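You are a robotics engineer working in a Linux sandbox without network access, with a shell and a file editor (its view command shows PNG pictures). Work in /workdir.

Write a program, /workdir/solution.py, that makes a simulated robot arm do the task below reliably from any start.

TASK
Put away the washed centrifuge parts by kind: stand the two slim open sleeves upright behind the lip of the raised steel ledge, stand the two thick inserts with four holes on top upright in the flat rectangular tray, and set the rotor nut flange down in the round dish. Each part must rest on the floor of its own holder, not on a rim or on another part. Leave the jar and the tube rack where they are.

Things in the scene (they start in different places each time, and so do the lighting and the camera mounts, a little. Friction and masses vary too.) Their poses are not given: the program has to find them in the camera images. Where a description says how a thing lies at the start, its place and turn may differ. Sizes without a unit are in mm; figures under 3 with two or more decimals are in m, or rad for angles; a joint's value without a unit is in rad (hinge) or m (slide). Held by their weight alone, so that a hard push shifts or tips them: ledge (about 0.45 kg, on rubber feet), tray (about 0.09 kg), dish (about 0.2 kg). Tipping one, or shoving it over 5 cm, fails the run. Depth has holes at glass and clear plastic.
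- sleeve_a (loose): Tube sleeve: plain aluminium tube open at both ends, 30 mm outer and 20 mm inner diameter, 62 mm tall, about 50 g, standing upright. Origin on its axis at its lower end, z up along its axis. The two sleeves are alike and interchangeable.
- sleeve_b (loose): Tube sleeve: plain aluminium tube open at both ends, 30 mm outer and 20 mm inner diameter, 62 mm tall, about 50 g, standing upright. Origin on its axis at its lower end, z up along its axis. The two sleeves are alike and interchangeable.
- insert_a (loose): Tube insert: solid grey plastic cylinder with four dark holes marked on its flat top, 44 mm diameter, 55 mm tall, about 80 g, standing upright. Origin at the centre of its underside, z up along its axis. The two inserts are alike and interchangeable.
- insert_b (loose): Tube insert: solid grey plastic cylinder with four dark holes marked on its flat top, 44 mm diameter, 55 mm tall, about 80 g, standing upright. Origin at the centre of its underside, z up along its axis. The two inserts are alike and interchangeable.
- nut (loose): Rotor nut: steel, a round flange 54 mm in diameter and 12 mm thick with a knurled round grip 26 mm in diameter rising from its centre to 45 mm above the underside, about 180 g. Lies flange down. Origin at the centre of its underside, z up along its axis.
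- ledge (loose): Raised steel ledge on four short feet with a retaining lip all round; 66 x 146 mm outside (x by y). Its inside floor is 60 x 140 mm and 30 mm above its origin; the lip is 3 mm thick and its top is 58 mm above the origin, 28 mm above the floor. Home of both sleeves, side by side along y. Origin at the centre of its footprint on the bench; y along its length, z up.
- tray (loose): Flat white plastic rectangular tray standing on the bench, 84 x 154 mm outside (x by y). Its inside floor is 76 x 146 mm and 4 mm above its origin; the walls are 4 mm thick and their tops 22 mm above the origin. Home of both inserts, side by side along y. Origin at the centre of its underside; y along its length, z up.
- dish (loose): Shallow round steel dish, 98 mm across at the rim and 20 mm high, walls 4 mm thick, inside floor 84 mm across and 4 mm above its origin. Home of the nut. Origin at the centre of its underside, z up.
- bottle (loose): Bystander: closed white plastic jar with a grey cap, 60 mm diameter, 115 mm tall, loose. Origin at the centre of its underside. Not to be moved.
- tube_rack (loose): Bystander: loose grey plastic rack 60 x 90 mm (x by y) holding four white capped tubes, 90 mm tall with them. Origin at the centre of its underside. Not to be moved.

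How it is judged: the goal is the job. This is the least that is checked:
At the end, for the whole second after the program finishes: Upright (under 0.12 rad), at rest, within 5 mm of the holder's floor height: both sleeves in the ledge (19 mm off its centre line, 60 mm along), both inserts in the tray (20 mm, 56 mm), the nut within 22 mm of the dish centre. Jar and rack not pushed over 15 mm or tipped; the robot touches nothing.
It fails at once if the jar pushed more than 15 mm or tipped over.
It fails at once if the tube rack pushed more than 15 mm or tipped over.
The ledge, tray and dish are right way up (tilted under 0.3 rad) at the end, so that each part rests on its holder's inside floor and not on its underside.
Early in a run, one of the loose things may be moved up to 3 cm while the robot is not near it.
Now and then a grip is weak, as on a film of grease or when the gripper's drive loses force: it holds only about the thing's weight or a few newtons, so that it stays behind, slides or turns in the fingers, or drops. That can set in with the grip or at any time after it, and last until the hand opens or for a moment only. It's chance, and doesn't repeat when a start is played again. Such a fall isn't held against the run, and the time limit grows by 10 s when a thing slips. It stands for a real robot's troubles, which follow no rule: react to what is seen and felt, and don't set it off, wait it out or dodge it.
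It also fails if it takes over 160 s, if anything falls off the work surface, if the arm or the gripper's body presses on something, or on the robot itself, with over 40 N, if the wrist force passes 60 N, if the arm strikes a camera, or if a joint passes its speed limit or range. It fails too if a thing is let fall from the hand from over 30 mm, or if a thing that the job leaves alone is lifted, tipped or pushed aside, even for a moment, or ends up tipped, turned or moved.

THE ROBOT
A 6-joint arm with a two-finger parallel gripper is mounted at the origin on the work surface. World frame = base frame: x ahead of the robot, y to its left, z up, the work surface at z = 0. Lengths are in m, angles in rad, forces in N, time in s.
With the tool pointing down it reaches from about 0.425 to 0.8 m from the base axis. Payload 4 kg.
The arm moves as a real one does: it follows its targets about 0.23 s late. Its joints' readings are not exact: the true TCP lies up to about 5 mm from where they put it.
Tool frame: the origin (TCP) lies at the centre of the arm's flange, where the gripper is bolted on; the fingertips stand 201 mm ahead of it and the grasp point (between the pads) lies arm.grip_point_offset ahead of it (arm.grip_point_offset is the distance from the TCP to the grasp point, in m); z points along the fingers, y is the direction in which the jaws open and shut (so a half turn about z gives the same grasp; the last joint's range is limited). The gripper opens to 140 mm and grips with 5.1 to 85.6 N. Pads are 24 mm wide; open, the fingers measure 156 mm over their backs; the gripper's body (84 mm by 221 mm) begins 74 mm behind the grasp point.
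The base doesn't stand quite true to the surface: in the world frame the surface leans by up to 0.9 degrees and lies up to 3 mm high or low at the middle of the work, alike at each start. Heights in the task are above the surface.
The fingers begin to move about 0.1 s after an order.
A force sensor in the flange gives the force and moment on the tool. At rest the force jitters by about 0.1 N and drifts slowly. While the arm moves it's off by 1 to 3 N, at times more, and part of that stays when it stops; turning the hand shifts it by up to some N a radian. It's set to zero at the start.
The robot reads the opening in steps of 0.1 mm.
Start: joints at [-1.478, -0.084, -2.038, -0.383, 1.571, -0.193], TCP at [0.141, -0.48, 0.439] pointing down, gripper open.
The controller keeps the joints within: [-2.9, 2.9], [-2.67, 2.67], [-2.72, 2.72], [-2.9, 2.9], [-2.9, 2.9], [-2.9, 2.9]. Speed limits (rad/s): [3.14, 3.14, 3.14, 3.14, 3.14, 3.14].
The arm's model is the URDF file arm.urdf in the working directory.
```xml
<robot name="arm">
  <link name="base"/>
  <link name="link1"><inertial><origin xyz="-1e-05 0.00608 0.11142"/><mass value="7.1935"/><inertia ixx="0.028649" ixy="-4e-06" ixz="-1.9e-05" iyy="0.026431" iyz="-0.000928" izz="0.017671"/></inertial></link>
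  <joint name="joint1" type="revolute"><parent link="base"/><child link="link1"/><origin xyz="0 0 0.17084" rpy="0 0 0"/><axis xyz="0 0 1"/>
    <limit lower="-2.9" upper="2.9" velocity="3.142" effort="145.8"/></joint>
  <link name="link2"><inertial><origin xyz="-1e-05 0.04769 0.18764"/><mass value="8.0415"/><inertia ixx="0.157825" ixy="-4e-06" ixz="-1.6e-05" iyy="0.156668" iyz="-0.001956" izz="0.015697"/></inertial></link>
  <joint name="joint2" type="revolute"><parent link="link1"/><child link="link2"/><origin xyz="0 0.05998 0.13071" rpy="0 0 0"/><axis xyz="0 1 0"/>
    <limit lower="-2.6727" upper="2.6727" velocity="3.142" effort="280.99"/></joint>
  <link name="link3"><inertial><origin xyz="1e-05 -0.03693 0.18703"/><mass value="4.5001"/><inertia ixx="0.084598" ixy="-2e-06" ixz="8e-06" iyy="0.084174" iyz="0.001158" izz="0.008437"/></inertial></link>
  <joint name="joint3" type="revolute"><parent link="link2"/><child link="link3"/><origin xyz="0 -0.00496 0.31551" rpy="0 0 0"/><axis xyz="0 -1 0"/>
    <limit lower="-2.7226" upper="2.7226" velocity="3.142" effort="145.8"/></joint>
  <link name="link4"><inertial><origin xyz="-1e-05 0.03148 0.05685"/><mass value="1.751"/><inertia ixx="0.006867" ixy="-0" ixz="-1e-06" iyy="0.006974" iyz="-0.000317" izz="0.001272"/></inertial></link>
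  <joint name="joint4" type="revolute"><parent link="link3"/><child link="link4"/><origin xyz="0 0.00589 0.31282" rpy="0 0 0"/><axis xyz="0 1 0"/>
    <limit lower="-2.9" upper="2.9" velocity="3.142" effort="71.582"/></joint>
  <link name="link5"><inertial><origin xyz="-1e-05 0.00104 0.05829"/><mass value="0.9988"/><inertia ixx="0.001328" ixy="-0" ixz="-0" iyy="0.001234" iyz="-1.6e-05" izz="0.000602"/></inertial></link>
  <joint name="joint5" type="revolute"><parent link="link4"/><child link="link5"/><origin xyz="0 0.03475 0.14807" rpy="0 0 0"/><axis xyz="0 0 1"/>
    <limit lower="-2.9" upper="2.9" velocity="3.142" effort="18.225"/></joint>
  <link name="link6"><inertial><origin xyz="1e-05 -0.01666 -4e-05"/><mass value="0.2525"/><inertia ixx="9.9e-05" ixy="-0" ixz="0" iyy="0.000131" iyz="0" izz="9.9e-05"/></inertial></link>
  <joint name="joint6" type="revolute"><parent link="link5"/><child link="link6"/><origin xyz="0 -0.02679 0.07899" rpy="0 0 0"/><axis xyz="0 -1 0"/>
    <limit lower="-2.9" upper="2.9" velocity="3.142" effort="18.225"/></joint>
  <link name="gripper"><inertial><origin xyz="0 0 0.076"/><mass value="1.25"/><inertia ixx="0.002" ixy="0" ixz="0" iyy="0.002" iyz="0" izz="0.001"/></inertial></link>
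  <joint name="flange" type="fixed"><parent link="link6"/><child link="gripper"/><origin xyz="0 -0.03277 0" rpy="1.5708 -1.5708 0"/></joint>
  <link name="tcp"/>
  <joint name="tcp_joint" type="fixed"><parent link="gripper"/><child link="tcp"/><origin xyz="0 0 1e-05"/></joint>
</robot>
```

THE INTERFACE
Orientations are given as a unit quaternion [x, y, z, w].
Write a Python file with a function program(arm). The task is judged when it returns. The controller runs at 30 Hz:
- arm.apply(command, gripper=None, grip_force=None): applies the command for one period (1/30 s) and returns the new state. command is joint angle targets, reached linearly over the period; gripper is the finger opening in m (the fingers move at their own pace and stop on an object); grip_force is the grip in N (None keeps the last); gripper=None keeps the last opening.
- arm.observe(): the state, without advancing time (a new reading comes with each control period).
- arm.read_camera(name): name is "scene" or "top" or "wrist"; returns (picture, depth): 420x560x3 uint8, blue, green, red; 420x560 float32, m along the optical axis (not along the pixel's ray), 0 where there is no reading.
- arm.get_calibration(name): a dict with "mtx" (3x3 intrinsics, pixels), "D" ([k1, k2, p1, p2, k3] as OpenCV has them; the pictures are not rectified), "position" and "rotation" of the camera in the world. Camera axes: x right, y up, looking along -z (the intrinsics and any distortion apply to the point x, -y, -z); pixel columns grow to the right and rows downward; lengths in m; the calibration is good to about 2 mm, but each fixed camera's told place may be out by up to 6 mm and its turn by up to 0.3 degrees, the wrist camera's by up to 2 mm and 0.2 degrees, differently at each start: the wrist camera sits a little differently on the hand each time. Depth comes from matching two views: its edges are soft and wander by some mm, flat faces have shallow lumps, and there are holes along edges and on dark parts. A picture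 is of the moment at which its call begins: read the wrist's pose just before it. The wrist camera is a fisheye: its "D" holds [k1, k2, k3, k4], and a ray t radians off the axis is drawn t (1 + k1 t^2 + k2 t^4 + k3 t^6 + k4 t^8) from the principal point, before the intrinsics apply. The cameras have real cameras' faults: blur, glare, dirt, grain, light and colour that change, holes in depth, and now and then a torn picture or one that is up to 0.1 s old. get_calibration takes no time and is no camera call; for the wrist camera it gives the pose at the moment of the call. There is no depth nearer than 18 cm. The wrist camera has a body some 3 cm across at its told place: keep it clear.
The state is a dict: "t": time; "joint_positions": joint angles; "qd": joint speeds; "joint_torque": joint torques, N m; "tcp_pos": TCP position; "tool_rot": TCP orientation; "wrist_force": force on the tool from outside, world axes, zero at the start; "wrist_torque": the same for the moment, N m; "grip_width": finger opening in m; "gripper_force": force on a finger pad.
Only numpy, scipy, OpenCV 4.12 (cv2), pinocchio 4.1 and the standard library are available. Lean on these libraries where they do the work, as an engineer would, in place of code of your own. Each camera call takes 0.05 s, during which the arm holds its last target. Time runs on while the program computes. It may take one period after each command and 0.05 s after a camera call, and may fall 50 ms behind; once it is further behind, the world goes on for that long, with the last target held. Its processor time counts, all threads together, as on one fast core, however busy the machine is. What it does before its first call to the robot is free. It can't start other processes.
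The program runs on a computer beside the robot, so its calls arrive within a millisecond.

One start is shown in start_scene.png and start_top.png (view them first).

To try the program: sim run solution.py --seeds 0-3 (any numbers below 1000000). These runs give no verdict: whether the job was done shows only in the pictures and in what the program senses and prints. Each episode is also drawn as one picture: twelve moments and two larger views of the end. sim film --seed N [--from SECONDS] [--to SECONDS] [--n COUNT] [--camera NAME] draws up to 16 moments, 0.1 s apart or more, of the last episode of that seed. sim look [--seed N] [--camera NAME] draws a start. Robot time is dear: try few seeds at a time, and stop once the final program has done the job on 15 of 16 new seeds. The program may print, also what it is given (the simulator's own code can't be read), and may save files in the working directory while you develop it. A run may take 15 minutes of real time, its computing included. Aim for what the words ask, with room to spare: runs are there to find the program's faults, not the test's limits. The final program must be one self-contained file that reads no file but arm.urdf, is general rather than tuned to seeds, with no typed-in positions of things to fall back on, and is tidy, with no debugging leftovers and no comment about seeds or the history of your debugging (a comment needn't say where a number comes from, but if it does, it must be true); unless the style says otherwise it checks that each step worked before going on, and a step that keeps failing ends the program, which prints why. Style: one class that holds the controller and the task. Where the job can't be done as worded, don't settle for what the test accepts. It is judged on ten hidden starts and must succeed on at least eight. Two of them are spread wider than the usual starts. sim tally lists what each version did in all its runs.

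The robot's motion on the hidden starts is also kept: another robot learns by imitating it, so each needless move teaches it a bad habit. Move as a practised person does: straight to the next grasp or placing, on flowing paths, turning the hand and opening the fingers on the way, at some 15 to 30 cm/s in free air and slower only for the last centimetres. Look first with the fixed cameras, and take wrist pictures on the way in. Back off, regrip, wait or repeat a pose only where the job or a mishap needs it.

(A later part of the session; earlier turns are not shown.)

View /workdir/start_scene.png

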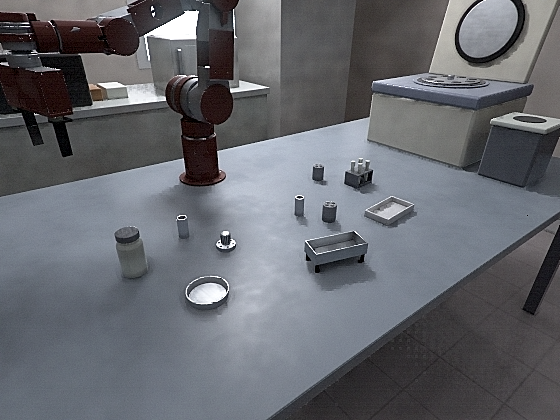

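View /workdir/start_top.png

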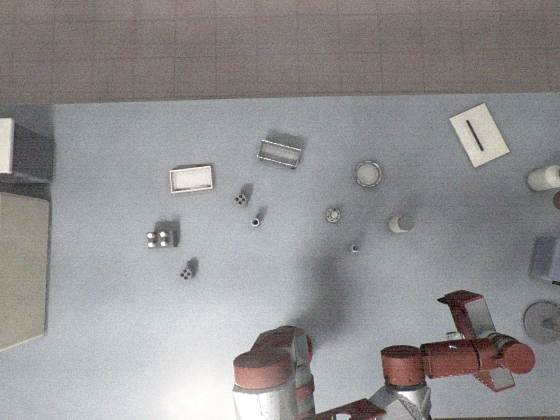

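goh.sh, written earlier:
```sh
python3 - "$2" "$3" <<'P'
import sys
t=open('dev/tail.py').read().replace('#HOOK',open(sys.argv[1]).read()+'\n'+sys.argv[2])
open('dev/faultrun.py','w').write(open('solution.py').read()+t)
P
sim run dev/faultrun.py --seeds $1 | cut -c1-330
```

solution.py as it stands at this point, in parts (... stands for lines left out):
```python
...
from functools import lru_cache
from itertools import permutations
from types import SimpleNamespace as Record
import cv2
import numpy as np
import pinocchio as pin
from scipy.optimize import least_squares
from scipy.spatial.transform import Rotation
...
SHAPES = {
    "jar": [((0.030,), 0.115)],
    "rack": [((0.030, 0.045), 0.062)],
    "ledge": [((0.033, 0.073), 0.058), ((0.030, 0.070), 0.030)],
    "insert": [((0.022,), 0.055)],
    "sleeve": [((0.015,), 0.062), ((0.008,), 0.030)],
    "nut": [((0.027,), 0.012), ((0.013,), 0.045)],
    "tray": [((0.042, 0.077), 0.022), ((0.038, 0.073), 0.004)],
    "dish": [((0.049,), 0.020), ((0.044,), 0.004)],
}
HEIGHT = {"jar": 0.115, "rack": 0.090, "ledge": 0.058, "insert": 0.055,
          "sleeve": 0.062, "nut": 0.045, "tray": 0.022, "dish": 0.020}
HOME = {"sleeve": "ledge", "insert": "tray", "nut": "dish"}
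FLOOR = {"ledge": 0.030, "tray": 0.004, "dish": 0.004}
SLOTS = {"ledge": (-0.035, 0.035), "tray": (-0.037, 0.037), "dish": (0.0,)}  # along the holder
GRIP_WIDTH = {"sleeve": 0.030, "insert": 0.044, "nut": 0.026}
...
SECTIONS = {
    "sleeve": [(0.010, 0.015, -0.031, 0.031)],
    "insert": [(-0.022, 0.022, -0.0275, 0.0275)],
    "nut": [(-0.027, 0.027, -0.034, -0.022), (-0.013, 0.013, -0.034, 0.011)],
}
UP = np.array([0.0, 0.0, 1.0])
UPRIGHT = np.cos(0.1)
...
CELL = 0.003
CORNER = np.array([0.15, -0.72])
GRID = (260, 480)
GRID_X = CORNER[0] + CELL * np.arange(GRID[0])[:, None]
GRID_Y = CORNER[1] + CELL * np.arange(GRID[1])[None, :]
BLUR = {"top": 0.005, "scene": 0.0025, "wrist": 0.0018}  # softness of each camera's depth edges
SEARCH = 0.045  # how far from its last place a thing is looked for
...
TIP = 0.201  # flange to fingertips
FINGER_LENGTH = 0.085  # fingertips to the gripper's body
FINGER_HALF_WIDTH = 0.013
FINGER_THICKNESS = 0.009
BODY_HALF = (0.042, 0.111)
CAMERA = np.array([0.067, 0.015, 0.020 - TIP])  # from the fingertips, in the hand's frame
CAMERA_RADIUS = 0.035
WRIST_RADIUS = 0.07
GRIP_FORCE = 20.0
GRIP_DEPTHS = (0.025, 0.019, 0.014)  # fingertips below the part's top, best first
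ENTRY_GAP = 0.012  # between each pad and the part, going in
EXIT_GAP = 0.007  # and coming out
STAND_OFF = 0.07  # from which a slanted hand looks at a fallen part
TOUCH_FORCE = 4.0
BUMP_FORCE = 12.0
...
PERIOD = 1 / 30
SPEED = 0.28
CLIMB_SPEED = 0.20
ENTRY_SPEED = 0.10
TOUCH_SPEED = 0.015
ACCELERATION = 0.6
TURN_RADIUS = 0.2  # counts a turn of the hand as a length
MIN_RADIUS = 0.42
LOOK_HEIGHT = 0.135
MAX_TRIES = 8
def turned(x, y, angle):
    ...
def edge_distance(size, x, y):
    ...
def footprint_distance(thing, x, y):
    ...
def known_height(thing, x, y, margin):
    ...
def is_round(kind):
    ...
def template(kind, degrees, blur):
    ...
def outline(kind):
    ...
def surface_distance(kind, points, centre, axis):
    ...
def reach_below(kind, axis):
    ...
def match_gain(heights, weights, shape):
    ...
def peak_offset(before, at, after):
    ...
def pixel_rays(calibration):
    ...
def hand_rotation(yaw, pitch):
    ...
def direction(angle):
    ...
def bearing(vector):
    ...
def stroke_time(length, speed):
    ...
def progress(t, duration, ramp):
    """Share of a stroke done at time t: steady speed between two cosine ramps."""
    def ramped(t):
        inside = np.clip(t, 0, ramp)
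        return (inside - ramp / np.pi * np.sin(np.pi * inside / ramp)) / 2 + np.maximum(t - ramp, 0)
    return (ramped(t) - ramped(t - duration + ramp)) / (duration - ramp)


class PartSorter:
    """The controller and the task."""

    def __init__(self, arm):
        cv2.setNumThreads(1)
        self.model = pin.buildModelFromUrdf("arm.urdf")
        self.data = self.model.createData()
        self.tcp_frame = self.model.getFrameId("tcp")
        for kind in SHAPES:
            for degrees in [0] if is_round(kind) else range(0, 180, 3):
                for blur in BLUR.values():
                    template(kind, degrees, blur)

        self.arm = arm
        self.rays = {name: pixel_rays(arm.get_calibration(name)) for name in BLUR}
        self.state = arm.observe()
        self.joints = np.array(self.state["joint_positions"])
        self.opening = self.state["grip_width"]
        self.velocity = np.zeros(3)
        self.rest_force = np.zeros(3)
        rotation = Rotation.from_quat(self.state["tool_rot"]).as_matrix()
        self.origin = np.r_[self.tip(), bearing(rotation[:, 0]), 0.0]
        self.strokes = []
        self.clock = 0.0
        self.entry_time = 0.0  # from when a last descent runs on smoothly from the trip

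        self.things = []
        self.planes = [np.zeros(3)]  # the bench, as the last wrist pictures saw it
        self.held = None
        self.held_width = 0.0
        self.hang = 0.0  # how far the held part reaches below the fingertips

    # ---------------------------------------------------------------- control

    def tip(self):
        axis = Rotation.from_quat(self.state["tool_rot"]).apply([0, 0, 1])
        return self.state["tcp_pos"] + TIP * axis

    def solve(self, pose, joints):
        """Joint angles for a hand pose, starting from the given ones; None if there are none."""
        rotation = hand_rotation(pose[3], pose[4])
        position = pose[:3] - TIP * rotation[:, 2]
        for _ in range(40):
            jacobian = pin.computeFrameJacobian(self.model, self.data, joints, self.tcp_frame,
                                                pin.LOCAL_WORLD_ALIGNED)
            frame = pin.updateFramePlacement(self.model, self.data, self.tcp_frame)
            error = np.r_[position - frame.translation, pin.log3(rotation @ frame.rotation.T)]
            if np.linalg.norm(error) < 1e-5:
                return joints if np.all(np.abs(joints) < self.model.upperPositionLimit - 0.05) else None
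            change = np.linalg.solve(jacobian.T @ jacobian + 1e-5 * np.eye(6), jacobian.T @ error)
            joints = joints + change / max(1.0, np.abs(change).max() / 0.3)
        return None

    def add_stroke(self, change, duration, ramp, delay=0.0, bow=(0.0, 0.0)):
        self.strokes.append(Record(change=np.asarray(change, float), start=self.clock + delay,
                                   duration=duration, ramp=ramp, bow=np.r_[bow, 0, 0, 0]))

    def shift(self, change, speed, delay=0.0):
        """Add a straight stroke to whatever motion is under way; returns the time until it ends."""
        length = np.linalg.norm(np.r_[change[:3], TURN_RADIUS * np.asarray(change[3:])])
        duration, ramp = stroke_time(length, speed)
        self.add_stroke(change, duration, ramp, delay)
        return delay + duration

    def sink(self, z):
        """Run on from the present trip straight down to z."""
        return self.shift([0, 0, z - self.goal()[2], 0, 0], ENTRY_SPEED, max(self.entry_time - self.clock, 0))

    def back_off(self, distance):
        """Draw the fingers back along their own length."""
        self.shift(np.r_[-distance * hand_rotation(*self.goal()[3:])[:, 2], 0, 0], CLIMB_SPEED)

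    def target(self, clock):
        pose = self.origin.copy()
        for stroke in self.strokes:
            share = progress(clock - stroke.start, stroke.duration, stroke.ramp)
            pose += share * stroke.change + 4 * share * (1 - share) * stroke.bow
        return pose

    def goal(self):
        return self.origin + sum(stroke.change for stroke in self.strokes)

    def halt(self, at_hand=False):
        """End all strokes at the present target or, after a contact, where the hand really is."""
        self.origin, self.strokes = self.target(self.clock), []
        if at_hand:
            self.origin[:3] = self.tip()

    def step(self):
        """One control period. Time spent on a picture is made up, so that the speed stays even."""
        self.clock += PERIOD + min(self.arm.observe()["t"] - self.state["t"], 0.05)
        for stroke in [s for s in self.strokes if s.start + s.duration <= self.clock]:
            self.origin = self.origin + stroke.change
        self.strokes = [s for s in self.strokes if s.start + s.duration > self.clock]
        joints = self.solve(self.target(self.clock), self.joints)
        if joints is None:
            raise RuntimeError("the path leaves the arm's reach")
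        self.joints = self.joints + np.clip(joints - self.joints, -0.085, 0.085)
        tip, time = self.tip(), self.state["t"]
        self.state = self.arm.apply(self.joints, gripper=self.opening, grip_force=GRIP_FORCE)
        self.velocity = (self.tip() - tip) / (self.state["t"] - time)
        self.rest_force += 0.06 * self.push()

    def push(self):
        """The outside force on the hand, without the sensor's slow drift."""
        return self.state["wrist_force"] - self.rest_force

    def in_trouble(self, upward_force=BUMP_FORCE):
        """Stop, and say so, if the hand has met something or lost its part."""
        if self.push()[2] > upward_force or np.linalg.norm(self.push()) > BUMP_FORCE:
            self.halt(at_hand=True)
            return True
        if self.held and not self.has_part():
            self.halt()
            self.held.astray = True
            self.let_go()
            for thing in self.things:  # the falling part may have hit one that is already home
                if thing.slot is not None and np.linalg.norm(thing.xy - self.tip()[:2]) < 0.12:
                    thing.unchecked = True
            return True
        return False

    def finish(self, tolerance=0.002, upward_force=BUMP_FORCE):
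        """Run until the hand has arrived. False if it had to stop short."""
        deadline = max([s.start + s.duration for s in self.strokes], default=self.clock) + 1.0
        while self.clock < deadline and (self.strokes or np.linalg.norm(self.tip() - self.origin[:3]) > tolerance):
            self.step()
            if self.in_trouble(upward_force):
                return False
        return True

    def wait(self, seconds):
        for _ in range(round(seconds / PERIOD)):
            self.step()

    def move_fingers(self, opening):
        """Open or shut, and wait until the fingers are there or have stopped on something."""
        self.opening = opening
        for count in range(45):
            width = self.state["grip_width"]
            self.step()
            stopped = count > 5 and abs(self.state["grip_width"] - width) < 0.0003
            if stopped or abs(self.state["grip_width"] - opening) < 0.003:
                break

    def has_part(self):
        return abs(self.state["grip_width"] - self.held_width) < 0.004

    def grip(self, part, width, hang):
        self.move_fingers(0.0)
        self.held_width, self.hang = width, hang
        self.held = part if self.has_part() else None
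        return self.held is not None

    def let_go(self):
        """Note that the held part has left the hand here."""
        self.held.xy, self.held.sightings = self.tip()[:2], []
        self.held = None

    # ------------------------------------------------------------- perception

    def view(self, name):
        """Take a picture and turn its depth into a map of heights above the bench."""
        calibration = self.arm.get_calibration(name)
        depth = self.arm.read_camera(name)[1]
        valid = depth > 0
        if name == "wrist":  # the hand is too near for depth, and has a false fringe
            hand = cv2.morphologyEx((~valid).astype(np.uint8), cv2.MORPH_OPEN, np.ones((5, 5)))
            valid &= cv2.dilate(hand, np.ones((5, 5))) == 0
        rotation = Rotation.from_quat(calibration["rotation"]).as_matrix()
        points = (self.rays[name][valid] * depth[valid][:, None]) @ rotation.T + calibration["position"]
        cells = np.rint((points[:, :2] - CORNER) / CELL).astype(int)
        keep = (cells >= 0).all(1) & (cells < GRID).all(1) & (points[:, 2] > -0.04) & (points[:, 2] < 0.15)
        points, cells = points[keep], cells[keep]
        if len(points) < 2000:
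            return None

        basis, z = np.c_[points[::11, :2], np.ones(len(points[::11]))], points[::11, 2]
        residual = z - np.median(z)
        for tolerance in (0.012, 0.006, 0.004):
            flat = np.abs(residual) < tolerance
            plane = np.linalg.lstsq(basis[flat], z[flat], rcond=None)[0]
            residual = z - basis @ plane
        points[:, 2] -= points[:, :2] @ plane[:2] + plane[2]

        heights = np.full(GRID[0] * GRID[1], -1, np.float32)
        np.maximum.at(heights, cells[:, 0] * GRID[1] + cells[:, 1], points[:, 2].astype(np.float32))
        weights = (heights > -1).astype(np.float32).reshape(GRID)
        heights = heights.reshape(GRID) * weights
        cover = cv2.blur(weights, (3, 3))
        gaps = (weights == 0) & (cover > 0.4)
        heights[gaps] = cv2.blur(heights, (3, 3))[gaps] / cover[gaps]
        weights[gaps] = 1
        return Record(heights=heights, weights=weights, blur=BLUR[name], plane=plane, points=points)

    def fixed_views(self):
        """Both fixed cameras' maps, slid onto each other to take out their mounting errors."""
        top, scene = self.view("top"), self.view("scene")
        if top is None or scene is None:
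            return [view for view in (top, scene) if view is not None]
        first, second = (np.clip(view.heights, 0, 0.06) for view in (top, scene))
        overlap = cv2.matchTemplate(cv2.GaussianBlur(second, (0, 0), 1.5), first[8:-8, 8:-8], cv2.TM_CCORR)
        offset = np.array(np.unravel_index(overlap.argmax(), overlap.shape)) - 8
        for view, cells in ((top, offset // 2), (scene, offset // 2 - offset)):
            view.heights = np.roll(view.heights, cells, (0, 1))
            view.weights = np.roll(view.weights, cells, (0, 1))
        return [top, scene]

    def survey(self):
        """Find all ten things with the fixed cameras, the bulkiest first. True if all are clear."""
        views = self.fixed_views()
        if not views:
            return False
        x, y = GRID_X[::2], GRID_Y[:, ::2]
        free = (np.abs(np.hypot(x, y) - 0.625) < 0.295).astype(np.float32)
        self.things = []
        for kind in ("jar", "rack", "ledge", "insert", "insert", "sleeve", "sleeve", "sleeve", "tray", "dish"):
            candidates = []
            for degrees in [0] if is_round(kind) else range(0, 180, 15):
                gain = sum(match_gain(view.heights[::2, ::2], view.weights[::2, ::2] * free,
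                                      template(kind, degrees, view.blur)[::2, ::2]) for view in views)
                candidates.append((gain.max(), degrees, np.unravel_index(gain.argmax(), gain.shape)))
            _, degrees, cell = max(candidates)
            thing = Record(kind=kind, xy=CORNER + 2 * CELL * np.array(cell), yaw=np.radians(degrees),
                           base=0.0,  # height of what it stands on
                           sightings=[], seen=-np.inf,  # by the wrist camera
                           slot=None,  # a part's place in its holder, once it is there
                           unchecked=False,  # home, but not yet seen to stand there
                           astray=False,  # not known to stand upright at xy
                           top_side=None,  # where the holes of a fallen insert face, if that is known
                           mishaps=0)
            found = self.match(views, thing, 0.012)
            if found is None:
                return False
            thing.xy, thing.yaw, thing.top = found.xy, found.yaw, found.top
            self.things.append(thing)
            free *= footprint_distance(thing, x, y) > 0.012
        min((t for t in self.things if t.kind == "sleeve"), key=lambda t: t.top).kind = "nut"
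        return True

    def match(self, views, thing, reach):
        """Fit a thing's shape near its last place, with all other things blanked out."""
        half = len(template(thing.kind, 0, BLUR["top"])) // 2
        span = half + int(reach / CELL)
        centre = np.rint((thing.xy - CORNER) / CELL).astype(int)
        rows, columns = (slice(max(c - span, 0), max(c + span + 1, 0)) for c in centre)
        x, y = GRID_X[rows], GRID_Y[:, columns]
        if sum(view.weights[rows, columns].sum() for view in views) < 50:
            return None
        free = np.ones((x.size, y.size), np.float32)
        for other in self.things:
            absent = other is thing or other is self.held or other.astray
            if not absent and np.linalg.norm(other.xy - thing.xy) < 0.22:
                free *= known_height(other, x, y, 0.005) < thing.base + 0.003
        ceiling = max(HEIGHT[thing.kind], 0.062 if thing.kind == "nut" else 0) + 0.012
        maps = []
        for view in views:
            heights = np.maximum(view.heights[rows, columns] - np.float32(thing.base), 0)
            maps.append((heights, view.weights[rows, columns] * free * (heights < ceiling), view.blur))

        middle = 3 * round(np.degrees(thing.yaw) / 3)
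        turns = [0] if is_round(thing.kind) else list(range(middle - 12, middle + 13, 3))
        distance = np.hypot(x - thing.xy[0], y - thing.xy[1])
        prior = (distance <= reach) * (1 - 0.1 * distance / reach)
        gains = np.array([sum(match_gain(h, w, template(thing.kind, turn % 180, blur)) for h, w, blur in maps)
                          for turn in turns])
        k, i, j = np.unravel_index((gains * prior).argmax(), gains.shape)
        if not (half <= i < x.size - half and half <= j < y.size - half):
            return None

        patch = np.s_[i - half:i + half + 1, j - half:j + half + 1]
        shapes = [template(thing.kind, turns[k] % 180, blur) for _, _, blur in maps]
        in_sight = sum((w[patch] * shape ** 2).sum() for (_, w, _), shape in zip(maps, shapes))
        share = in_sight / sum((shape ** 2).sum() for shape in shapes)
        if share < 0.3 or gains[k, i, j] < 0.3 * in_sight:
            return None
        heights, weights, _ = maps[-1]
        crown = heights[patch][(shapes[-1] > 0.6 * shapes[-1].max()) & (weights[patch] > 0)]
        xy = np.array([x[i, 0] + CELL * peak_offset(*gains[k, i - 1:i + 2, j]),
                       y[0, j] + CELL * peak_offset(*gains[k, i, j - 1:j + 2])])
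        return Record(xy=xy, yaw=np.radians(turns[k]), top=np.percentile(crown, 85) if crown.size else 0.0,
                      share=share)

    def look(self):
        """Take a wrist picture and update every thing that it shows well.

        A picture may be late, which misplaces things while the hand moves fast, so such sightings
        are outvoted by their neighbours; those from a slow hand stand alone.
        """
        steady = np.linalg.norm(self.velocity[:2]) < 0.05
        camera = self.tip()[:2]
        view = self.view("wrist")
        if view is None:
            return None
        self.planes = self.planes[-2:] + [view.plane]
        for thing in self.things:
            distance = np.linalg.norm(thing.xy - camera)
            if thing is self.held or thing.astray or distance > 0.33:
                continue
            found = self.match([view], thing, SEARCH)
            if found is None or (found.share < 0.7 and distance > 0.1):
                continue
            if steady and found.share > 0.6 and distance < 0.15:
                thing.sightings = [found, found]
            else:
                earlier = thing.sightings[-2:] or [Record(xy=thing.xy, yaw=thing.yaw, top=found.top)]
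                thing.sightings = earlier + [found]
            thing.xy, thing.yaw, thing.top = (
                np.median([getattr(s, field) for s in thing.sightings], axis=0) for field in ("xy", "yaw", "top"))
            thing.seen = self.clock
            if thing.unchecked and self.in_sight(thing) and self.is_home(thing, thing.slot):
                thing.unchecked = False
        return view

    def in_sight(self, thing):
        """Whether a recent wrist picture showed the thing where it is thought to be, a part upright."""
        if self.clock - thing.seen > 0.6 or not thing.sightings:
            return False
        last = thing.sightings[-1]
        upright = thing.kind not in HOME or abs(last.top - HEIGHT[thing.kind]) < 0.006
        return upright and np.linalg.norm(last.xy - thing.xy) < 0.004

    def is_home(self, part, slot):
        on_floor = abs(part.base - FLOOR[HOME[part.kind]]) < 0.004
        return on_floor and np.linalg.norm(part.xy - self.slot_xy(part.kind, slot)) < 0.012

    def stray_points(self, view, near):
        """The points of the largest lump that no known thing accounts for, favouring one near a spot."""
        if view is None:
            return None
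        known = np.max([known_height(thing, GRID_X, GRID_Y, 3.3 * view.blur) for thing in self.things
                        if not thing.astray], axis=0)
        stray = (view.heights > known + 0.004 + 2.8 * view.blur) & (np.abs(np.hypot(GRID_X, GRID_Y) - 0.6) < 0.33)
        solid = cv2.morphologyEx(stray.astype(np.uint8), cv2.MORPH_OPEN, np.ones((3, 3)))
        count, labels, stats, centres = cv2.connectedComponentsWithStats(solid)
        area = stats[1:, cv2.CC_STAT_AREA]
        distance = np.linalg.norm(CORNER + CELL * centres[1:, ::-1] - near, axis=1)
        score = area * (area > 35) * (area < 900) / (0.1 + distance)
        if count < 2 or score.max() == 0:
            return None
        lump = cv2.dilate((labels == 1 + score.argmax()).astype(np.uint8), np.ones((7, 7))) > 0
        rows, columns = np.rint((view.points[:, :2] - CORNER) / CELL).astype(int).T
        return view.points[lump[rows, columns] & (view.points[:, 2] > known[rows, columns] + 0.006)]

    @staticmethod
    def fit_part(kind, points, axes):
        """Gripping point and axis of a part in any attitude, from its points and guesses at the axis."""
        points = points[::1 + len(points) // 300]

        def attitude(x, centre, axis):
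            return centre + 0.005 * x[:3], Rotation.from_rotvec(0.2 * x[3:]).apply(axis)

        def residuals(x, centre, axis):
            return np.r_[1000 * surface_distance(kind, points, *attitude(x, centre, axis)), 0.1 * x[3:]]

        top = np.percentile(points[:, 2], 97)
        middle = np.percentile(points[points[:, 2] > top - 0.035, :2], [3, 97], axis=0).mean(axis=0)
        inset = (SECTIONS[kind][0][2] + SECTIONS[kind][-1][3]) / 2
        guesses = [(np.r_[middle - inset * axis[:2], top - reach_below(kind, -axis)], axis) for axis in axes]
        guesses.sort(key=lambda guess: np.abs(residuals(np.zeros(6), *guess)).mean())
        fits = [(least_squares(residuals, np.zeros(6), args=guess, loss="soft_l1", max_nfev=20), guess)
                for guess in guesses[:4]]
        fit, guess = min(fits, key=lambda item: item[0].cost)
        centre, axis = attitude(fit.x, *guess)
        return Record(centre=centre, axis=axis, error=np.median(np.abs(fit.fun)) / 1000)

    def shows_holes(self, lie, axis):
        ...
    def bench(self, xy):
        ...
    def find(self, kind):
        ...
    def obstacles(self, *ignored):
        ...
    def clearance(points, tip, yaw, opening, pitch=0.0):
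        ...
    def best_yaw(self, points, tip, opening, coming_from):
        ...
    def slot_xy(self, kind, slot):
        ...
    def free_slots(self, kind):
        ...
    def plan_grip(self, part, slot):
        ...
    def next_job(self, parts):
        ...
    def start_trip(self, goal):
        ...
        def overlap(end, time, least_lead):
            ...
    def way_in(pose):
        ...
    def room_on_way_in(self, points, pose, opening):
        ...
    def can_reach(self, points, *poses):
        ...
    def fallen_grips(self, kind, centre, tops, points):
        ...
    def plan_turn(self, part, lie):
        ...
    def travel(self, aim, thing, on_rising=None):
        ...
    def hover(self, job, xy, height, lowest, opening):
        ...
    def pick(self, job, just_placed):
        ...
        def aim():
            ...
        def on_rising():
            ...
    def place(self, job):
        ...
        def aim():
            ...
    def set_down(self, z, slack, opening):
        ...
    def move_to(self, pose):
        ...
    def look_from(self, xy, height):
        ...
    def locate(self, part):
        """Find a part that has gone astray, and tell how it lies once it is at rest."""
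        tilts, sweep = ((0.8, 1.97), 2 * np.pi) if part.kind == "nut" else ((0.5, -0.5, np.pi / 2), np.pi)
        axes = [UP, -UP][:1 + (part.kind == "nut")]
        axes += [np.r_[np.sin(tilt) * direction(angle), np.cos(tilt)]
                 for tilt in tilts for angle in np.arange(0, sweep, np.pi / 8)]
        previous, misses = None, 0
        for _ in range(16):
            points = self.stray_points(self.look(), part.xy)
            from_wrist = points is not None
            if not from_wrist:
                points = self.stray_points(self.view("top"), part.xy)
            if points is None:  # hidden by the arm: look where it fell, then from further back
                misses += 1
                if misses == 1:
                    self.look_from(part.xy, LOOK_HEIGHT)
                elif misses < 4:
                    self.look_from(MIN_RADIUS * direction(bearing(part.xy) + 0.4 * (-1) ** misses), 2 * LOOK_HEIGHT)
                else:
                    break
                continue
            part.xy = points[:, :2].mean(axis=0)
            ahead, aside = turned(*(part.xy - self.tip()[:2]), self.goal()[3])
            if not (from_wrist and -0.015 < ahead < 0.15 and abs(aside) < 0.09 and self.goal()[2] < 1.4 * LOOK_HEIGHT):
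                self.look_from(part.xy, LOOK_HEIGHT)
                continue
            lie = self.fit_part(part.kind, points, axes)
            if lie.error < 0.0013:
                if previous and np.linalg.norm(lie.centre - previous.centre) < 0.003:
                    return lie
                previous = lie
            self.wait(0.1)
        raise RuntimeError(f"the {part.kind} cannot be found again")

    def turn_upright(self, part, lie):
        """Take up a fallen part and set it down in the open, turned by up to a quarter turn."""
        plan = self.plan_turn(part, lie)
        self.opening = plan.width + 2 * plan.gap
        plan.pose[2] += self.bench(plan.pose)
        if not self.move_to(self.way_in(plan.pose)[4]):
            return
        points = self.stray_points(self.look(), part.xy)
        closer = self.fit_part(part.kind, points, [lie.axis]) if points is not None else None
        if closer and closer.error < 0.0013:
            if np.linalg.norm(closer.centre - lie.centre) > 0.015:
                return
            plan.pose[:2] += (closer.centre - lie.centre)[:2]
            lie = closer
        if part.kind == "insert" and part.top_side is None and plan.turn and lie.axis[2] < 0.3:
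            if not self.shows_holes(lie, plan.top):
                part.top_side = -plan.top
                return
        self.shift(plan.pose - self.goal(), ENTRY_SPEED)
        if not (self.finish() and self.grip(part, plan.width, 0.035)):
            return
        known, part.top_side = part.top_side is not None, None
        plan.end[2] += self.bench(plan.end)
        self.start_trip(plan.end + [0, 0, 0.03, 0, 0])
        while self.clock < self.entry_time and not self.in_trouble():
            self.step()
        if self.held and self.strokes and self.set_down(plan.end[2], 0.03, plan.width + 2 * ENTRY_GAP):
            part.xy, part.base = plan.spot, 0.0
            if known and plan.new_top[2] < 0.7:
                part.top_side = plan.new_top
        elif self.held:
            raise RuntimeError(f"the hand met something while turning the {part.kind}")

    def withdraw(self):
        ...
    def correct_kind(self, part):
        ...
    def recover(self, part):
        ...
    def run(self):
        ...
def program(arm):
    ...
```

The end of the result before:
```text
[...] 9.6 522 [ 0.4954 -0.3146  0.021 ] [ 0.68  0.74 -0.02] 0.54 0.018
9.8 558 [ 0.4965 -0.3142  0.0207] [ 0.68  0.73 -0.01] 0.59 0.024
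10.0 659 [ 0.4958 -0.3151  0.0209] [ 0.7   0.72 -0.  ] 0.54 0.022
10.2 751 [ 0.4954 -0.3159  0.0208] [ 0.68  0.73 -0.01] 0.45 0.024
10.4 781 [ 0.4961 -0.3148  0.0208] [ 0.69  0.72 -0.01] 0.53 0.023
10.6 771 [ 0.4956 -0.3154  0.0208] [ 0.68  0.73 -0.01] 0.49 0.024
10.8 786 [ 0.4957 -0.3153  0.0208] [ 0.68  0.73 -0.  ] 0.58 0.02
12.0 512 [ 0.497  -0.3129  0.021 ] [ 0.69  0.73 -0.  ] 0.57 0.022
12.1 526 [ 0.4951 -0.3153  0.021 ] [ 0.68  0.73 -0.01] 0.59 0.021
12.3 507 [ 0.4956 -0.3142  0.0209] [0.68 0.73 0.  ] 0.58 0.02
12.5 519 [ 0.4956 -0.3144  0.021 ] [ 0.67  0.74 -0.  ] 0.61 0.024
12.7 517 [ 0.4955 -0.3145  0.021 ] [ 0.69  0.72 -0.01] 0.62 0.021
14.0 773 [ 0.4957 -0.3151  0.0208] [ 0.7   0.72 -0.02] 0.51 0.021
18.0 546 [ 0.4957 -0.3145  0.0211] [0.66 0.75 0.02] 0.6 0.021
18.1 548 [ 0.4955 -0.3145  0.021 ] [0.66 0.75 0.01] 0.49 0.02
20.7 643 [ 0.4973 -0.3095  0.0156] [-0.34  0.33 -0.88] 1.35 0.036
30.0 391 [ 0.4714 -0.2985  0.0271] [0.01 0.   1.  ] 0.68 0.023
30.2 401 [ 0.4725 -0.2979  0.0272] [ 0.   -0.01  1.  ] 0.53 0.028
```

```bash
cd /workdir; python3 - <<'E'
s=open('solution.py').read()
def rep(a,b):
    global s
    assert s.count(a)==1,(s.count(a),a)
    s=s.replace(a,b)
i=s.index("        top = np.percentile(points[:, 2], 97)");j=s.index("        guesses.sort(")
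s=s[:i]+s[j:]
rep('''    def fit_part(kind, points, axes):
        """Gripping point and axis of a part in any attitude, from its points and guesses at the axis."""
''','''    def guess_lies(kind, points):
        """Rough (gripping point, axis) pairs for a part that is standing, leaning or lying."""
        tilts, sweep = ((0.6, 1.97), 2 * np.pi) if kind == "nut" else ((0.5, -0.5, np.pi / 2), np.pi)
        axes = [UP, -UP] if kind == "nut" else [UP]
        axes += [np.r_[np.sin(tilt) * direction(angle), np.cos(tilt)]
                 for tilt in tilts for angle in np.arange(0, sweep, np.pi / 8)]
        top = np.percentile(points[:, 2], 97)
        middle = np.percentile(points[points[:, 2] > top - 0.028, :2], [3, 97], axis=0).mean(axis=0)
        inset = (SECTIONS[kind][0][2] + SECTIONS[kind][-1][3]) / 2
        return [(np.r_[middle - inset * axis[:2], top - reach_below(kind, -axis)], axis) for axis in axes]

    @staticmethod
    def fit_part(kind, points, guesses):
        """How a part lies: the gripping point and axis that fit its points best."""
''')
i=s.index('        tilts, sweep = ((0.8, 1.97)');j=s.index("        previous, misses = None, 0")
s=s[:i]+s[j:]
rep("self.fit_part(part.kind, points, axes)","self.fit_part(part.kind, points, self.guess_lies(part.kind, points))")
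rep("self.fit_part(part.kind, points, [lie.axis])","self.fit_part(part.kind, points, [(lie.centre, lie.axis)])")
rep("guesses[:4]","guesses[:6]")
open('solution.py','w').write(s)
E
sh dev/goh.sh 10-13 dev/hook_drop.py "KINDS=('sleeve','insert','nut');WHEN=lambda s:np.linalg.norm(s.velocity[:2])>.2" | grep -v survey
```

```text
seed 10: ran (76.8 s, 1.32 s of it while the program computed)
  peaks (forces smoothed over 0.04 s; joint_speed as a share of its limit): {'wrist_N': 8.73, 'joint_speed': 0.67}
  printed:
    data/run_153551
    4.17 INJECT drop insert [ 0.4693 -0.2746  0.0916]
    4.55 PLACE insert -> False tip [ 0.5672 -0.2785  0.1039] yaw -0.70 w 29.9 
    7.30 LOOK_FROM  -> None tip [ 0.4786 -0.3026  0.1376] yaw -0.56 w 58.0 
    7.45 LOCATE insert -> centre=[ 0.495 -0.314  0.021] axis=[ 0.709  0.705 -0.016] error=0.0006 tip [ 0.4787 -0.3029  0.1367] yaw -0.56 w 58.0 
    7.45 PLAN_TURN insert -> top=[ 0.709  0.705 -0.016] pose=[ 0.489 -0.32   0.014  0.782  0.793] turn=-1.587 width=0.044 gap=0.012 cost=-3.33 spot=[ 0.508 -0.319] new_top=[ 0. -0.  1.] end=[ 0.514 -0.315  0.019  0.487 -0.793] tip [ 0.4787 -0.3029  0.1367] yaw -0.56 w 58.0 
    10.40 SHOWS_HOLES  -> False tip [ 0.5243 -0.2849  0.0644] yaw 0.78 w 68.0 
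    10.40 TURN_UPRIGHT insert -> None tip [ 0.5243 -0.2849  0.0644] yaw 0.78 w 68.0 
    14.00 LOOK_FROM  -> None tip [ 0.4894 -0.2661  0.1374] yaw -0.50 w 72.0 
    14.15 LOCATE insert -> centre=[ 0.494 -0.314  0.021] axis=[0.728 0.686 0.007] error=0.0006 tip [ 0.4892 -0.2659  0.1366] yaw -0.50 w 72.0 
    14.15 PLAN_TURN insert -> top=[-0.728 -0.686 -0.007] pose=[ 0.5   -0.309  0.014 -2.386  0.789] turn=-1.577 width=0.044 gap=0.012 cost=-3.236 spot=[ 0.508 -0.319] new_top=[0. 0. 1.] end=[ 0.505 -0.324  0.019 -2.131 -0.789] tip [ 0.4892 -0.2659  0.1366] yaw -0.50 w 72.0 
    22.16 TURN_UPRIGHT insert -> None tip [ 0.5056 -0.3245  0.0185] yaw -2.13 w 65.3 
    25.73 LOOK_FROM  -> None tip [ 0.4719 -0.3033  0.1374] yaw -0.57 w 69.3 
    25.93 LOCATE insert -> centre=[ 0.509 -0.317  0.028] axis=[0.003 0.004 1.   ] error=0.0007 tip [ 0.4723 -0.3037  0.1363] yaw -0.57 w 69.3 
    25.93 SHOWS_HOLES  -> True tip [ 0.4723 -0.3037  0.1363] yaw -0.57 w 69.3 
    29.97 PLACE insert -> True tip [ 0.6539 -0.2824  0.0338] yaw -0.49 w 56.2 
    33.83 INJECT drop sleeve [ 0.4555 -0.0052  0.111 ]
    34.22 PLACE sleeve -> False tip [0.5203 0.0653 0.145 ] yaw -0.06 w 25.4 
    36.40 LOOK_FROM  -> None tip [0.4893 0.0945 0.1367] yaw 0.19 w 44.0 
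    36.55 LOCATE sleeve -> centre=[0.518 0.088 0.014] axis=[0.522 0.853 0.005] error=0.0005 tip [0.4899 0.0945 0.1358] yaw 0.19 w 44.0 
    36.55 PLAN_TURN sleeve -> top=[-0.522 -0.853 -0.005] pose=[ 0.521  0.094  0.013 -2.12   0.63 ] turn=-1.576 width=0.03 gap=0.012 cost=-2.725 spot=[ 0.594 -0.084] new_top=[ 0. -0.  1.] end=[ 0.594 -0.085  0.024 -1.711 -0.946] tip [0.4899 0.0945 0.1358] yaw 0.19 w 44.0 
    45.17 TURN_UPRIGHT sleeve -> None tip [ 0.5943 -0.0848  0.0225] yaw -1.71 w 51.1 
    48.83 LOOK_FROM  -> None tip [ 0.5548 -0.0795  0.137 ] yaw -0.14 w 55.2 
    49.04 LOCATE sleeve -> centre=[ 0.593 -0.081  0.029] axis=[ 0.021 -0.047  0.999] error=0.0009 tip [ 0.5553 -0.0796  0.1359] yaw -0.14 w 55.2 
    51.58 INJECT drop nut [ 0.56   -0.0217  0.0809]
    51.97 PLACE nut -> False tip [0.6494 0.0083 0.0915] yaw -0.06 w 21.5 
    54.62 LOOK_FROM  -> None tip [0.5759 0.0153 0.1373] yaw 0.03 w 40.0 
    54.84 LOCATE nut -> centre=[0.607 0.001 0.034] axis=[-0.004 -0.006  1.   ] error=0.0008 tip [0.5763 0.0153 0.1362] yaw 0.03 w 40.0 
    58.64 PLACE nut -> True tip [0.6876 0.0204 0.0237] yaw 0.03 w 38.3 
    63.81 PLACE sleeve -> True tip [0.6228 0.1796 0.0655] yaw 0.10 w 42.2 
    68.74 PLACE sleeve -> True tip [0.6322 0.2473 0.066 ] yaw 0.37 w 42.1 
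    74.67 PLACE insert -> True tip [ 0.6456 -0.2102  0.0344] yaw 0.12 w 56.4 
    75.34 DONE
seed 11: ran (120.12 s, 1.98 s of it while the program computed)
  peaks (forces smoothed over 0.04 s; joint_speed as a share of its limit): {'wrist_N': 9.6, 'joint_speed': 0.72}
  printed:
    data/run_137799
    3.84 INJECT drop sleeve [ 0.382  -0.2815  0.1135]
    4.17 PLACE sleeve -> False tip [ 0.4103 -0.2003  0.1474] yaw -0.79 w 25.4 
    5.11 LOCATE sleeve -> centre=[ 0.451 -0.249  0.014] axis=[-0.956  0.295  0.005] error=0.0007 tip [ 0.4289 -0.1434  0.1494] yaw -0.79 w 44.0 
    5.11 PLAN_TURN sleeve -> top=[ 0.956 -0.295 -0.005] pose=[ 0.443 -0.247  0.014 -0.299  0.788] turn=-1.576 width=0.03 gap=0.012 cost=-3.559 spot=[ 0.459 -0.245] new_top=[ 0. -0.  1.] end=[ 0.458 -0.245  0.023  0.557 -0.788] tip [ 0.4289 -0.1434  0.1494] yaw -0.79 w 44.0 
    12.39 TURN_UPRIGHT sleeve -> None tip [ 0.4593 -0.2469  0.0218] yaw 0.56 w 51.1 
    15.62 LOOK_FROM  -> None tip [ 0.4239 -0.2271  0.1368] yaw -0.49 w 55.2 
    15.78 LOCATE sleeve -> centre=[ 0.455 -0.248  0.03 ] axis=[ 0.043 -0.013  0.999] error=0.0012 tip [ 0.4245 -0.2275  0.1361] yaw -0.49 w 55.2 
    18.53 INJECT drop insert [ 0.4623 -0.1532  0.0931]
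    18.92 PLACE insert -> False tip [ 0.5287 -0.2295  0.1294] yaw -0.39 w 39.5 
    21.45 LOOK_FROM  -> None tip [ 0.4939 -0.1631  0.1371] yaw -0.32 w 58.0 
    21.60 LOCATE insert -> centre=[ 0.534 -0.181  0.021] axis=[ 0.47   0.883 -0.005] error=0.0005 tip [ 0.4939 -0.1629  0.1363] yaw -0.32 w 58.0 
    21.60 PLAN_TURN insert -> top=[ 0.47   0.883 -0.005] pose=[ 0.531 -0.187  0.013  1.082  0.63 ] turn=-1.576 width=0.044 gap=0.012 cost=-3.161 spot=[ 0.634 -0.089] new_top=[-0.  0.  1.] end=[ 0.639 -0.083  0.021  0.907 -0.945] tip [ 0.4939 -0.1629  0.1363] yaw -0.32 w 58.0 
    24.48 SHOWS_HOLES  -> False tip [ 0.5509 -0.1504  0.0704] yaw 1.08 w 68.0 
    24.48 TURN_UPRIGHT insert -> None tip [ 0.5509 -0.1504  0.0704] yaw 1.08 w 68.0 
    28.04 LOOK_FROM  -> None tip [ 0.5126 -0.1401  0.1374] yaw -0.27 w 72.0 
    28.19 LOCATE insert -> centre=[ 0.535 -0.181  0.021] axis=[0.447 0.894 0.012] error=0.0006 tip [ 0.5123 -0.1401  0.1365] yaw -0.27 w 72.0 
    28.19 PLAN_TURN insert -> top=[-0.447 -0.894 -0.012] pose=[ 0.535 -0.181  0.009 -0.464  0.   ] turn=0.0 width=0.055 gap=0.012 cost=-1.073 spot=[ 0.587 -0.125] new_top=[-0.208 -0.978 -0.012] end=[ 0.587 -0.125  0.011 -0.21   0.   ] tip [ 0.5123 -0.1401  0.1365] yaw -0.27 w 72.0 
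    33.15 TURN_UPRIGHT insert -> None tip [ 0.5873 -0.1252  0.0091] yaw -0.21 w 76.5 
    34.60 LOCATE insert -> centre=[ 0.589 -0.128  0.021] axis=[ 0.267  0.964 -0.012] error=0.0006 tip [ 0.5876 -0.1253  0.1341] yaw -0.21 w 80.6 
    34.60 PLAN_TURN insert -> top=[-0.267 -0.964  0.012] pose=[ 0.591 -0.121  0.014 -1.841  0.779] turn=-1.559 width=0.044 gap=0.012 cost=-3.275 spot=[ 0.634 -0.089] new_top=[0. 0. 1.] end=[ 0.633 -0.096  0.019 -1.711 -0.779] tip [ 0.5876 -0.1253  0.1341] yaw -0.21 w 80.6 
    42.52 TURN_UPRIGHT insert -> None tip [ 0.6332 -0.0953  0.0169] yaw -1.71 w 65.3 
    46.12 LOOK_FROM  -> None tip [ 0.5942 -0.0898  0.138 ] yaw -0.15 w 69.3 
    46.32 LOCATE insert -> centre=[ 0.632 -0.09   0.027] axis=[-0.004  0.009  1.   ] error=0.0006 tip [ 0.5946 -0.0899  0.1369] yaw -0.15 w 69.3 
    46.67 SHOWS_HOLES  -> False tip [ 0.5945 -0.0899  0.1362] yaw -0.15 w 69.3 
    46.67 PLAN_TURN insert -> top=[-0. -0. -1.] pose=[ 0.627 -0.096  0.019  0.906  0.785] turn=-1.571 width=0.044 gap=0.012 cost=-3.391 spot=[ 0.634 -0.089] new_top=[0.616 0.788 0.   ] end=[ 0.639 -0.083  0.014  0.907 -0.785] tip [ 0.5945 -0.0899  0.1362] yaw -0.15 w 69.3 
    54.16 TURN_UPRIGHT insert -> None tip [ 0.64   -0.0838  0.0128] yaw 0.91 w 65.4 
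    57.39 LOOK_FROM  -> None tip [ 0.5999 -0.0781  0.1376] yaw -0.13 w 69.4 
    57.54 LOCATE insert -> centre=[ 0.635 -0.094  0.021] axis=[ 0.642  0.766 -0.023] error=0.0006 tip [ 0.6007 -0.0782  0.137 ] yaw -0.13 w 69.4 
    57.54 PLAN_TURN insert -> top=[ 0.642  0.766 -0.023] pose=[ 0.63  -0.099  0.013  0.874  0.638] turn=-1.594 width=0.044 gap=0.012 cost=-3.237 spot=[ 0.673 -0.095] new_top=[0. 0. 1.] end=[ 0.678 -0.088  0.021  0.907 -0.956] tip [ 0.6007 -0.0782  0.137 ] yaw -0.13 w 69.4 
    64.96 TURN_UPRIGHT insert -> None tip [ 0.6795 -0.0895  0.021 ] yaw 0.91 w 65.3 
    68.26 LOOK_FROM  -> None tip [ 0.6392 -0.0838  0.1377] yaw -0.13 w 69.3 
    68.47 LOCATE insert -> centre=[ 0.67  -0.098  0.027] axis=[0.017 0.053 0.998] error=0.0007 tip [ 0.6401 -0.0839  0.1369] yaw -0.13 w 69.3 
    68.47 SHOWS_HOLES  -> True tip [ 0.6401 -0.0839  0.1369] yaw -0.13 w 69.3 
    70.63 PLACE insert -> False tip [ 0.6698 -0.1015  0.0598] yaw -0.17 w 27.3 
    72.02 LOCATE insert -> centre=[ 0.67  -0.102  0.027] axis=[-0.005 -0.006  1.   ] error=0.0005 tip [ 0.6641 -0.1274  0.1342] yaw -0.17 w 58.0 
    72.02 SHOWS_HOLES  -> True tip [ 0.6641 -0.1274  0.1342] yaw -0.17 w 58.0 
    76.33 PLACE insert -> True tip [ 0.6183 -0.3339  0.034 ] yaw -0.32 w 56.2 
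    82.83 PLACE sleeve -> True tip [0.6019 0.3145 0.0655] yaw 0.05 w 42.3 
    86.74 INJECT drop nut [0.4122 0.2943 0.1467]
    87.08 PLACE nut -> False tip [0.4784 0.2388 0.1497] yaw 0.30 w 21.5 
    89.11 LOOK_FROM  -> None tip [0.4424 0.2205 0.1364] yaw 0.46 w 40.0 
    89.33 LOCATE nut -> centre=[0.391 0.274 0.015] axis=[-0.83   0.419 -0.367] error=0.0006 tip [0.4429 0.2209 0.1352] yaw 0.46 w 40.0 
    89.33 PLAN_TURN nut -> top=[-0.83   0.419 -0.367] pose=[0.398 0.27  0.014 2.674 0.785] turn=-1.571 width=0.026 gap=0.012 cost=-3.187 spot=[0.407 0.255] new_top=[-0.324  0.172  0.93 ] end=[ 0.406  0.255  0.033  2.654 -0.785] tip [0.4429 0.2209 0.1352] yaw 0.46 w 40.0 
    97.53 TURN_UPRIGHT nut -> None tip [0.4062 0.2555 0.0309] yaw 2.65 w 47.3 
    101.50 LOOK_FROM  -> None tip [0.3726 0.2341 0.1357] yaw 0.56 w 51.3 
    101.71 LOCATE nut -> centre=[0.417 0.25  0.034] axis=[-0.001 -0.003  1.   ] error=0.0007 tip [0.3724 0.2341 0.1346] yaw 0.56 w 51.3 
    106.49 PLACE nut -> True tip [0.7016 0.0497 0.0236] yaw 0.33 w 38.3 
    111.92 PLACE insert -> True tip [ 0.6189 -0.2607  0.035 ] yaw -0.05 w 56.2 
    117.92 PLACE sleeve -> True tip [0.6141 0.3839 0.0654] yaw 0.21 w 42.3 
    118.59 DONE
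    118.59 low pad force at [[70.3333, 3.2968981069279835, 0.043491], [70.6, 3.8131790893385187, 0.041311]]
seed 12: ran (22.74 s, 0.66 s of it while the program computed)
  peaks (forces smoothed over 0.04 s; joint_speed as a share of its limit): {'wrist_N': 3.56, 'joint_speed': 0.22}
  printed:
    data/run_9295
    4.12 PLACE insert -> False tip [ 0.4966 -0.2389  0.0582] yaw -0.87 w 30.1 
    5.42 LOCATE insert -> centre=[ 0.496 -0.24   0.027] axis=[-0.001  0.003  1.   ] error=0.0005 tip [ 0.4992 -0.2322  0.1341] yaw -0.87 w 58.0 
    5.42 SHOWS_HOLES  -> True tip [ 0.4992 -0.2322  0.1341] yaw -0.87 w 58.0 
    7.63 PLACE insert -> False tip [ 0.4954 -0.2386  0.058 ] yaw -0.62 w 30.2 
    8.93 LOCATE insert -> centre=[ 0.496 -0.239  0.027] axis=[-0.02  -0.003  1.   ] error=0.0006 tip [ 0.497  -0.2358  0.1341] yaw -0.62 w 58.0 
    8.93 SHOWS_HOLES  -> True tip [ 0.497  -0.2358  0.1341] yaw -0.62 w 58.0 
    11.34 INJECT drop insert [ 0.5043 -0.2071  0.1256]
    11.68 PLACE insert -> False tip [ 0.5258 -0.1245  0.1348] yaw -0.37 w 39.5 
    13.88 LOOK_FROM  -> None tip [ 0.4866 -0.1149  0.1392] yaw -0.23 w 58.0 
    15.84 LOOK_FROM  -> None tip [0.4138 0.0695 0.2743] yaw 0.17 w 58.0 
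    17.26 LOOK_FROM  -> None tip [ 0.417  -0.0491  0.1393] yaw -0.12 w 58.0 
    17.64 LOOK_FROM  -> None tip [ 0.417  -0.0521  0.1374] yaw -0.13 w 58.0 
    17.96 LOOK_FROM  -> None tip [ 0.4166 -0.0537  0.1368] yaw -0.13 w 58.0 
    18.27 LOOK_FROM  -> None tip [ 0.4165 -0.0539  0.1367] yaw -0.13 w 58.0 
    18.59 LOOK_FROM  -> None tip [ 0.4165 -0.0541  0.1367] yaw -0.13 w 58.0 
    18.91 LOOK_FROM  -> None tip [ 0.4165 -0.0541  0.1367] yaw -0.13 w 58.0 
    19.23 LOOK_FROM  -> None tip [ 0.4165 -0.0541  0.1367] yaw -0.13 w 58.0 
    19.54 LOOK_FROM  -> None tip [ 0.4165 -0.0541  0.1367] yaw -0.13 w 58.0 
    19.86 LOOK_FROM  -> None tip [ 0.4165 -0.0538  0.1367] yaw -0.13 w 58.0 
    20.18 LOOK_FROM  -> None tip [ 0.4166 -0.0535  0.1367] yaw -0.13 w 58.0 
    20.49 LOOK_FROM  -> None tip [ 0.4166 -0.0534  0.1367] yaw -0.13 w 58.0 
    20.81 LOOK_FROM  -> None tip [ 0.4166 -0.0536  0.1367] yaw -0.13 w 58.0 
    21.12 LOOK_FROM  -> None tip [ 0.4166 -0.0536  0.1367] yaw -0.13 w 58.0 
    21.44 LOOK_FROM  -> None tip [ 0.4166 -0.0537  0.1367] yaw -0.13 w 58.0 
    21.44 Stopped: the insert cannot be found again
    21.44 low pad force at [[3.8167, 5.433289809589041, 0.043927], [7.6, 2.5243281596059015, 0.042728]]
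seed 13: ran (69.33 s, 1.37 s of it while the program computed)
  peaks (forces smoothed over 0.04 s; joint_speed as a share of its limit): {'wrist_N': 9.35, 'joint_speed': 0.6}
  printed:
    data/run_85066
    3.72 INJECT drop sleeve [ 0.3917 -0.3249  0.1136]
    4.05 PLACE sleeve -> False tip [ 0.4534 -0.2664  0.1473] yaw -0.81 w 25.4 
    5.01 LOCATE sleeve -> centre=[ 0.504 -0.274  0.014] axis=[ 0.997  0.071 -0.002] error=0.0006 tip [ 0.4963 -0.2245  0.1494] yaw -0.81 w 44.0 
    5.01 PLAN_TURN sleeve -> top=[ 0.997  0.071 -0.002] pose=[ 0.498 -0.274  0.013  0.071  0.629] turn=-1.573 width=0.03 gap=0.012 cost=-3.329 spot=[ 0.459 -0.245] new_top=[0. 0. 1.] end=[ 0.46  -0.244  0.024  0.557 -0.944] tip [ 0.4963 -0.2245  0.1494] yaw -0.81 w 44.0 
    12.25 TURN_UPRIGHT sleeve -> None tip [ 0.4604 -0.2461  0.0248] yaw 0.56 w 51.1 
    15.58 LOOK_FROM  -> None tip [ 0.4247 -0.2263  0.1388] yaw -0.49 w 55.2 
    15.80 LOCATE sleeve -> centre=[ 0.459 -0.248  0.029] axis=[-0.001 -0.014  1.   ] error=0.0005 tip [ 0.4255 -0.2268  0.1378] yaw -0.49 w 55.2 
    20.31 PLACE sleeve -> True tip [ 0.6491 -0.0778  0.0675] yaw -0.29 w 42.4 
    24.68 INJECT drop nut [0.4187 0.2841 0.0833]
    25.06 PLACE nut -> False tip [0.5101 0.2449 0.0921] yaw 0.26 w 21.5 
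    27.73 LOOK_FROM  -> None tip [0.474  0.2272 0.1374] yaw 0.45 w 40.0 
    27.95 LOCATE nut -> centre=[0.459 0.247 0.034] axis=[ 0.01 -0.01  1.  ] error=0.0008 tip [0.4743 0.2276 0.1364] yaw 0.45 w 40.0 
    32.30 PLACE nut -> True tip [0.6484 0.1861 0.0254] yaw 0.37 w 38.3 
    37.90 PLACE sleeve -> True tip [ 0.6283 -0.0124  0.0687] yaw 0.24 w 42.3 
    40.90 INJECT drop insert [ 0.546  -0.0405  0.1055]
    41.23 PLACE insert -> False tip [ 0.5729 -0.1212  0.1287] yaw -0.13 w 39.5 
    43.55 LOOK_FROM  -> None tip [ 0.4896 -0.1422  0.1394] yaw -0.28 w 58.0 
    44.87 LOOK_FROM  -> None tip [ 0.4284 -0.1279  0.1388] yaw -0.29 w 58.0 
    45.08 LOCATE insert -> centre=[ 0.46  -0.138  0.021] axis=[ 0.261  0.965 -0.003] error=0.0006 tip [ 0.4288 -0.1281  0.1377] yaw -0.29 w 58.0 
    45.08 PLAN_TURN insert -> top=[-0.261 -0.965  0.003] pose=[ 0.462 -0.13   0.014 -1.835  0.784] turn=-1.567 width=0.044 gap=0.012 cost=-3.291 spot=[ 0.461 -0.133] new_top=[-0. -0.  1.] end=[ 0.459 -0.139  0.019 -1.851 -0.784] tip [ 0.4288 -0.1281  0.1377] yaw -0.29 w 58.0 
    47.78 SHOWS_HOLES  -> True tip [ 0.4495 -0.1782  0.0672] yaw -1.83 w 68.0 
    52.78 TURN_UPRIGHT insert -> None tip [ 0.4606 -0.1391  0.0216] yaw -1.85 w 65.3 
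    56.42 LOOK_FROM  -> None tip [ 0.4218 -0.1277  0.1383] yaw -0.29 w 69.3 
    56.63 LOCATE insert -> centre=[ 0.462 -0.135  0.028] axis=[-0.013 -0.     1.   ] error=0.0006 tip [ 0.422  -0.1278  0.1372] yaw -0.29 w 69.3 
    56.63 SHOWS_HOLES  -> True tip [ 0.422  -0.1278  0.1372] yaw -0.29 w 69.3 
    62.05 PLACE insert -> True tip [ 0.6088 -0.2227  0.0361] yaw -0.18 w 56.2 
    67.20 PLACE insert -> True tip [ 0.589  -0.2931  0.0358] yaw -0.99 w 56.2 
    67.87 DONE
seed 10 drawn, picture: /workdir/pics/film_47_10.png
seed 11 drawn, picture: /workdir/pics/film_47_11.png
seed 12 drawn, picture: /workdir/pics/film_47_12.png
seed 13 drawn, picture: /workdir/pics/film_47_13.png
4 run
```

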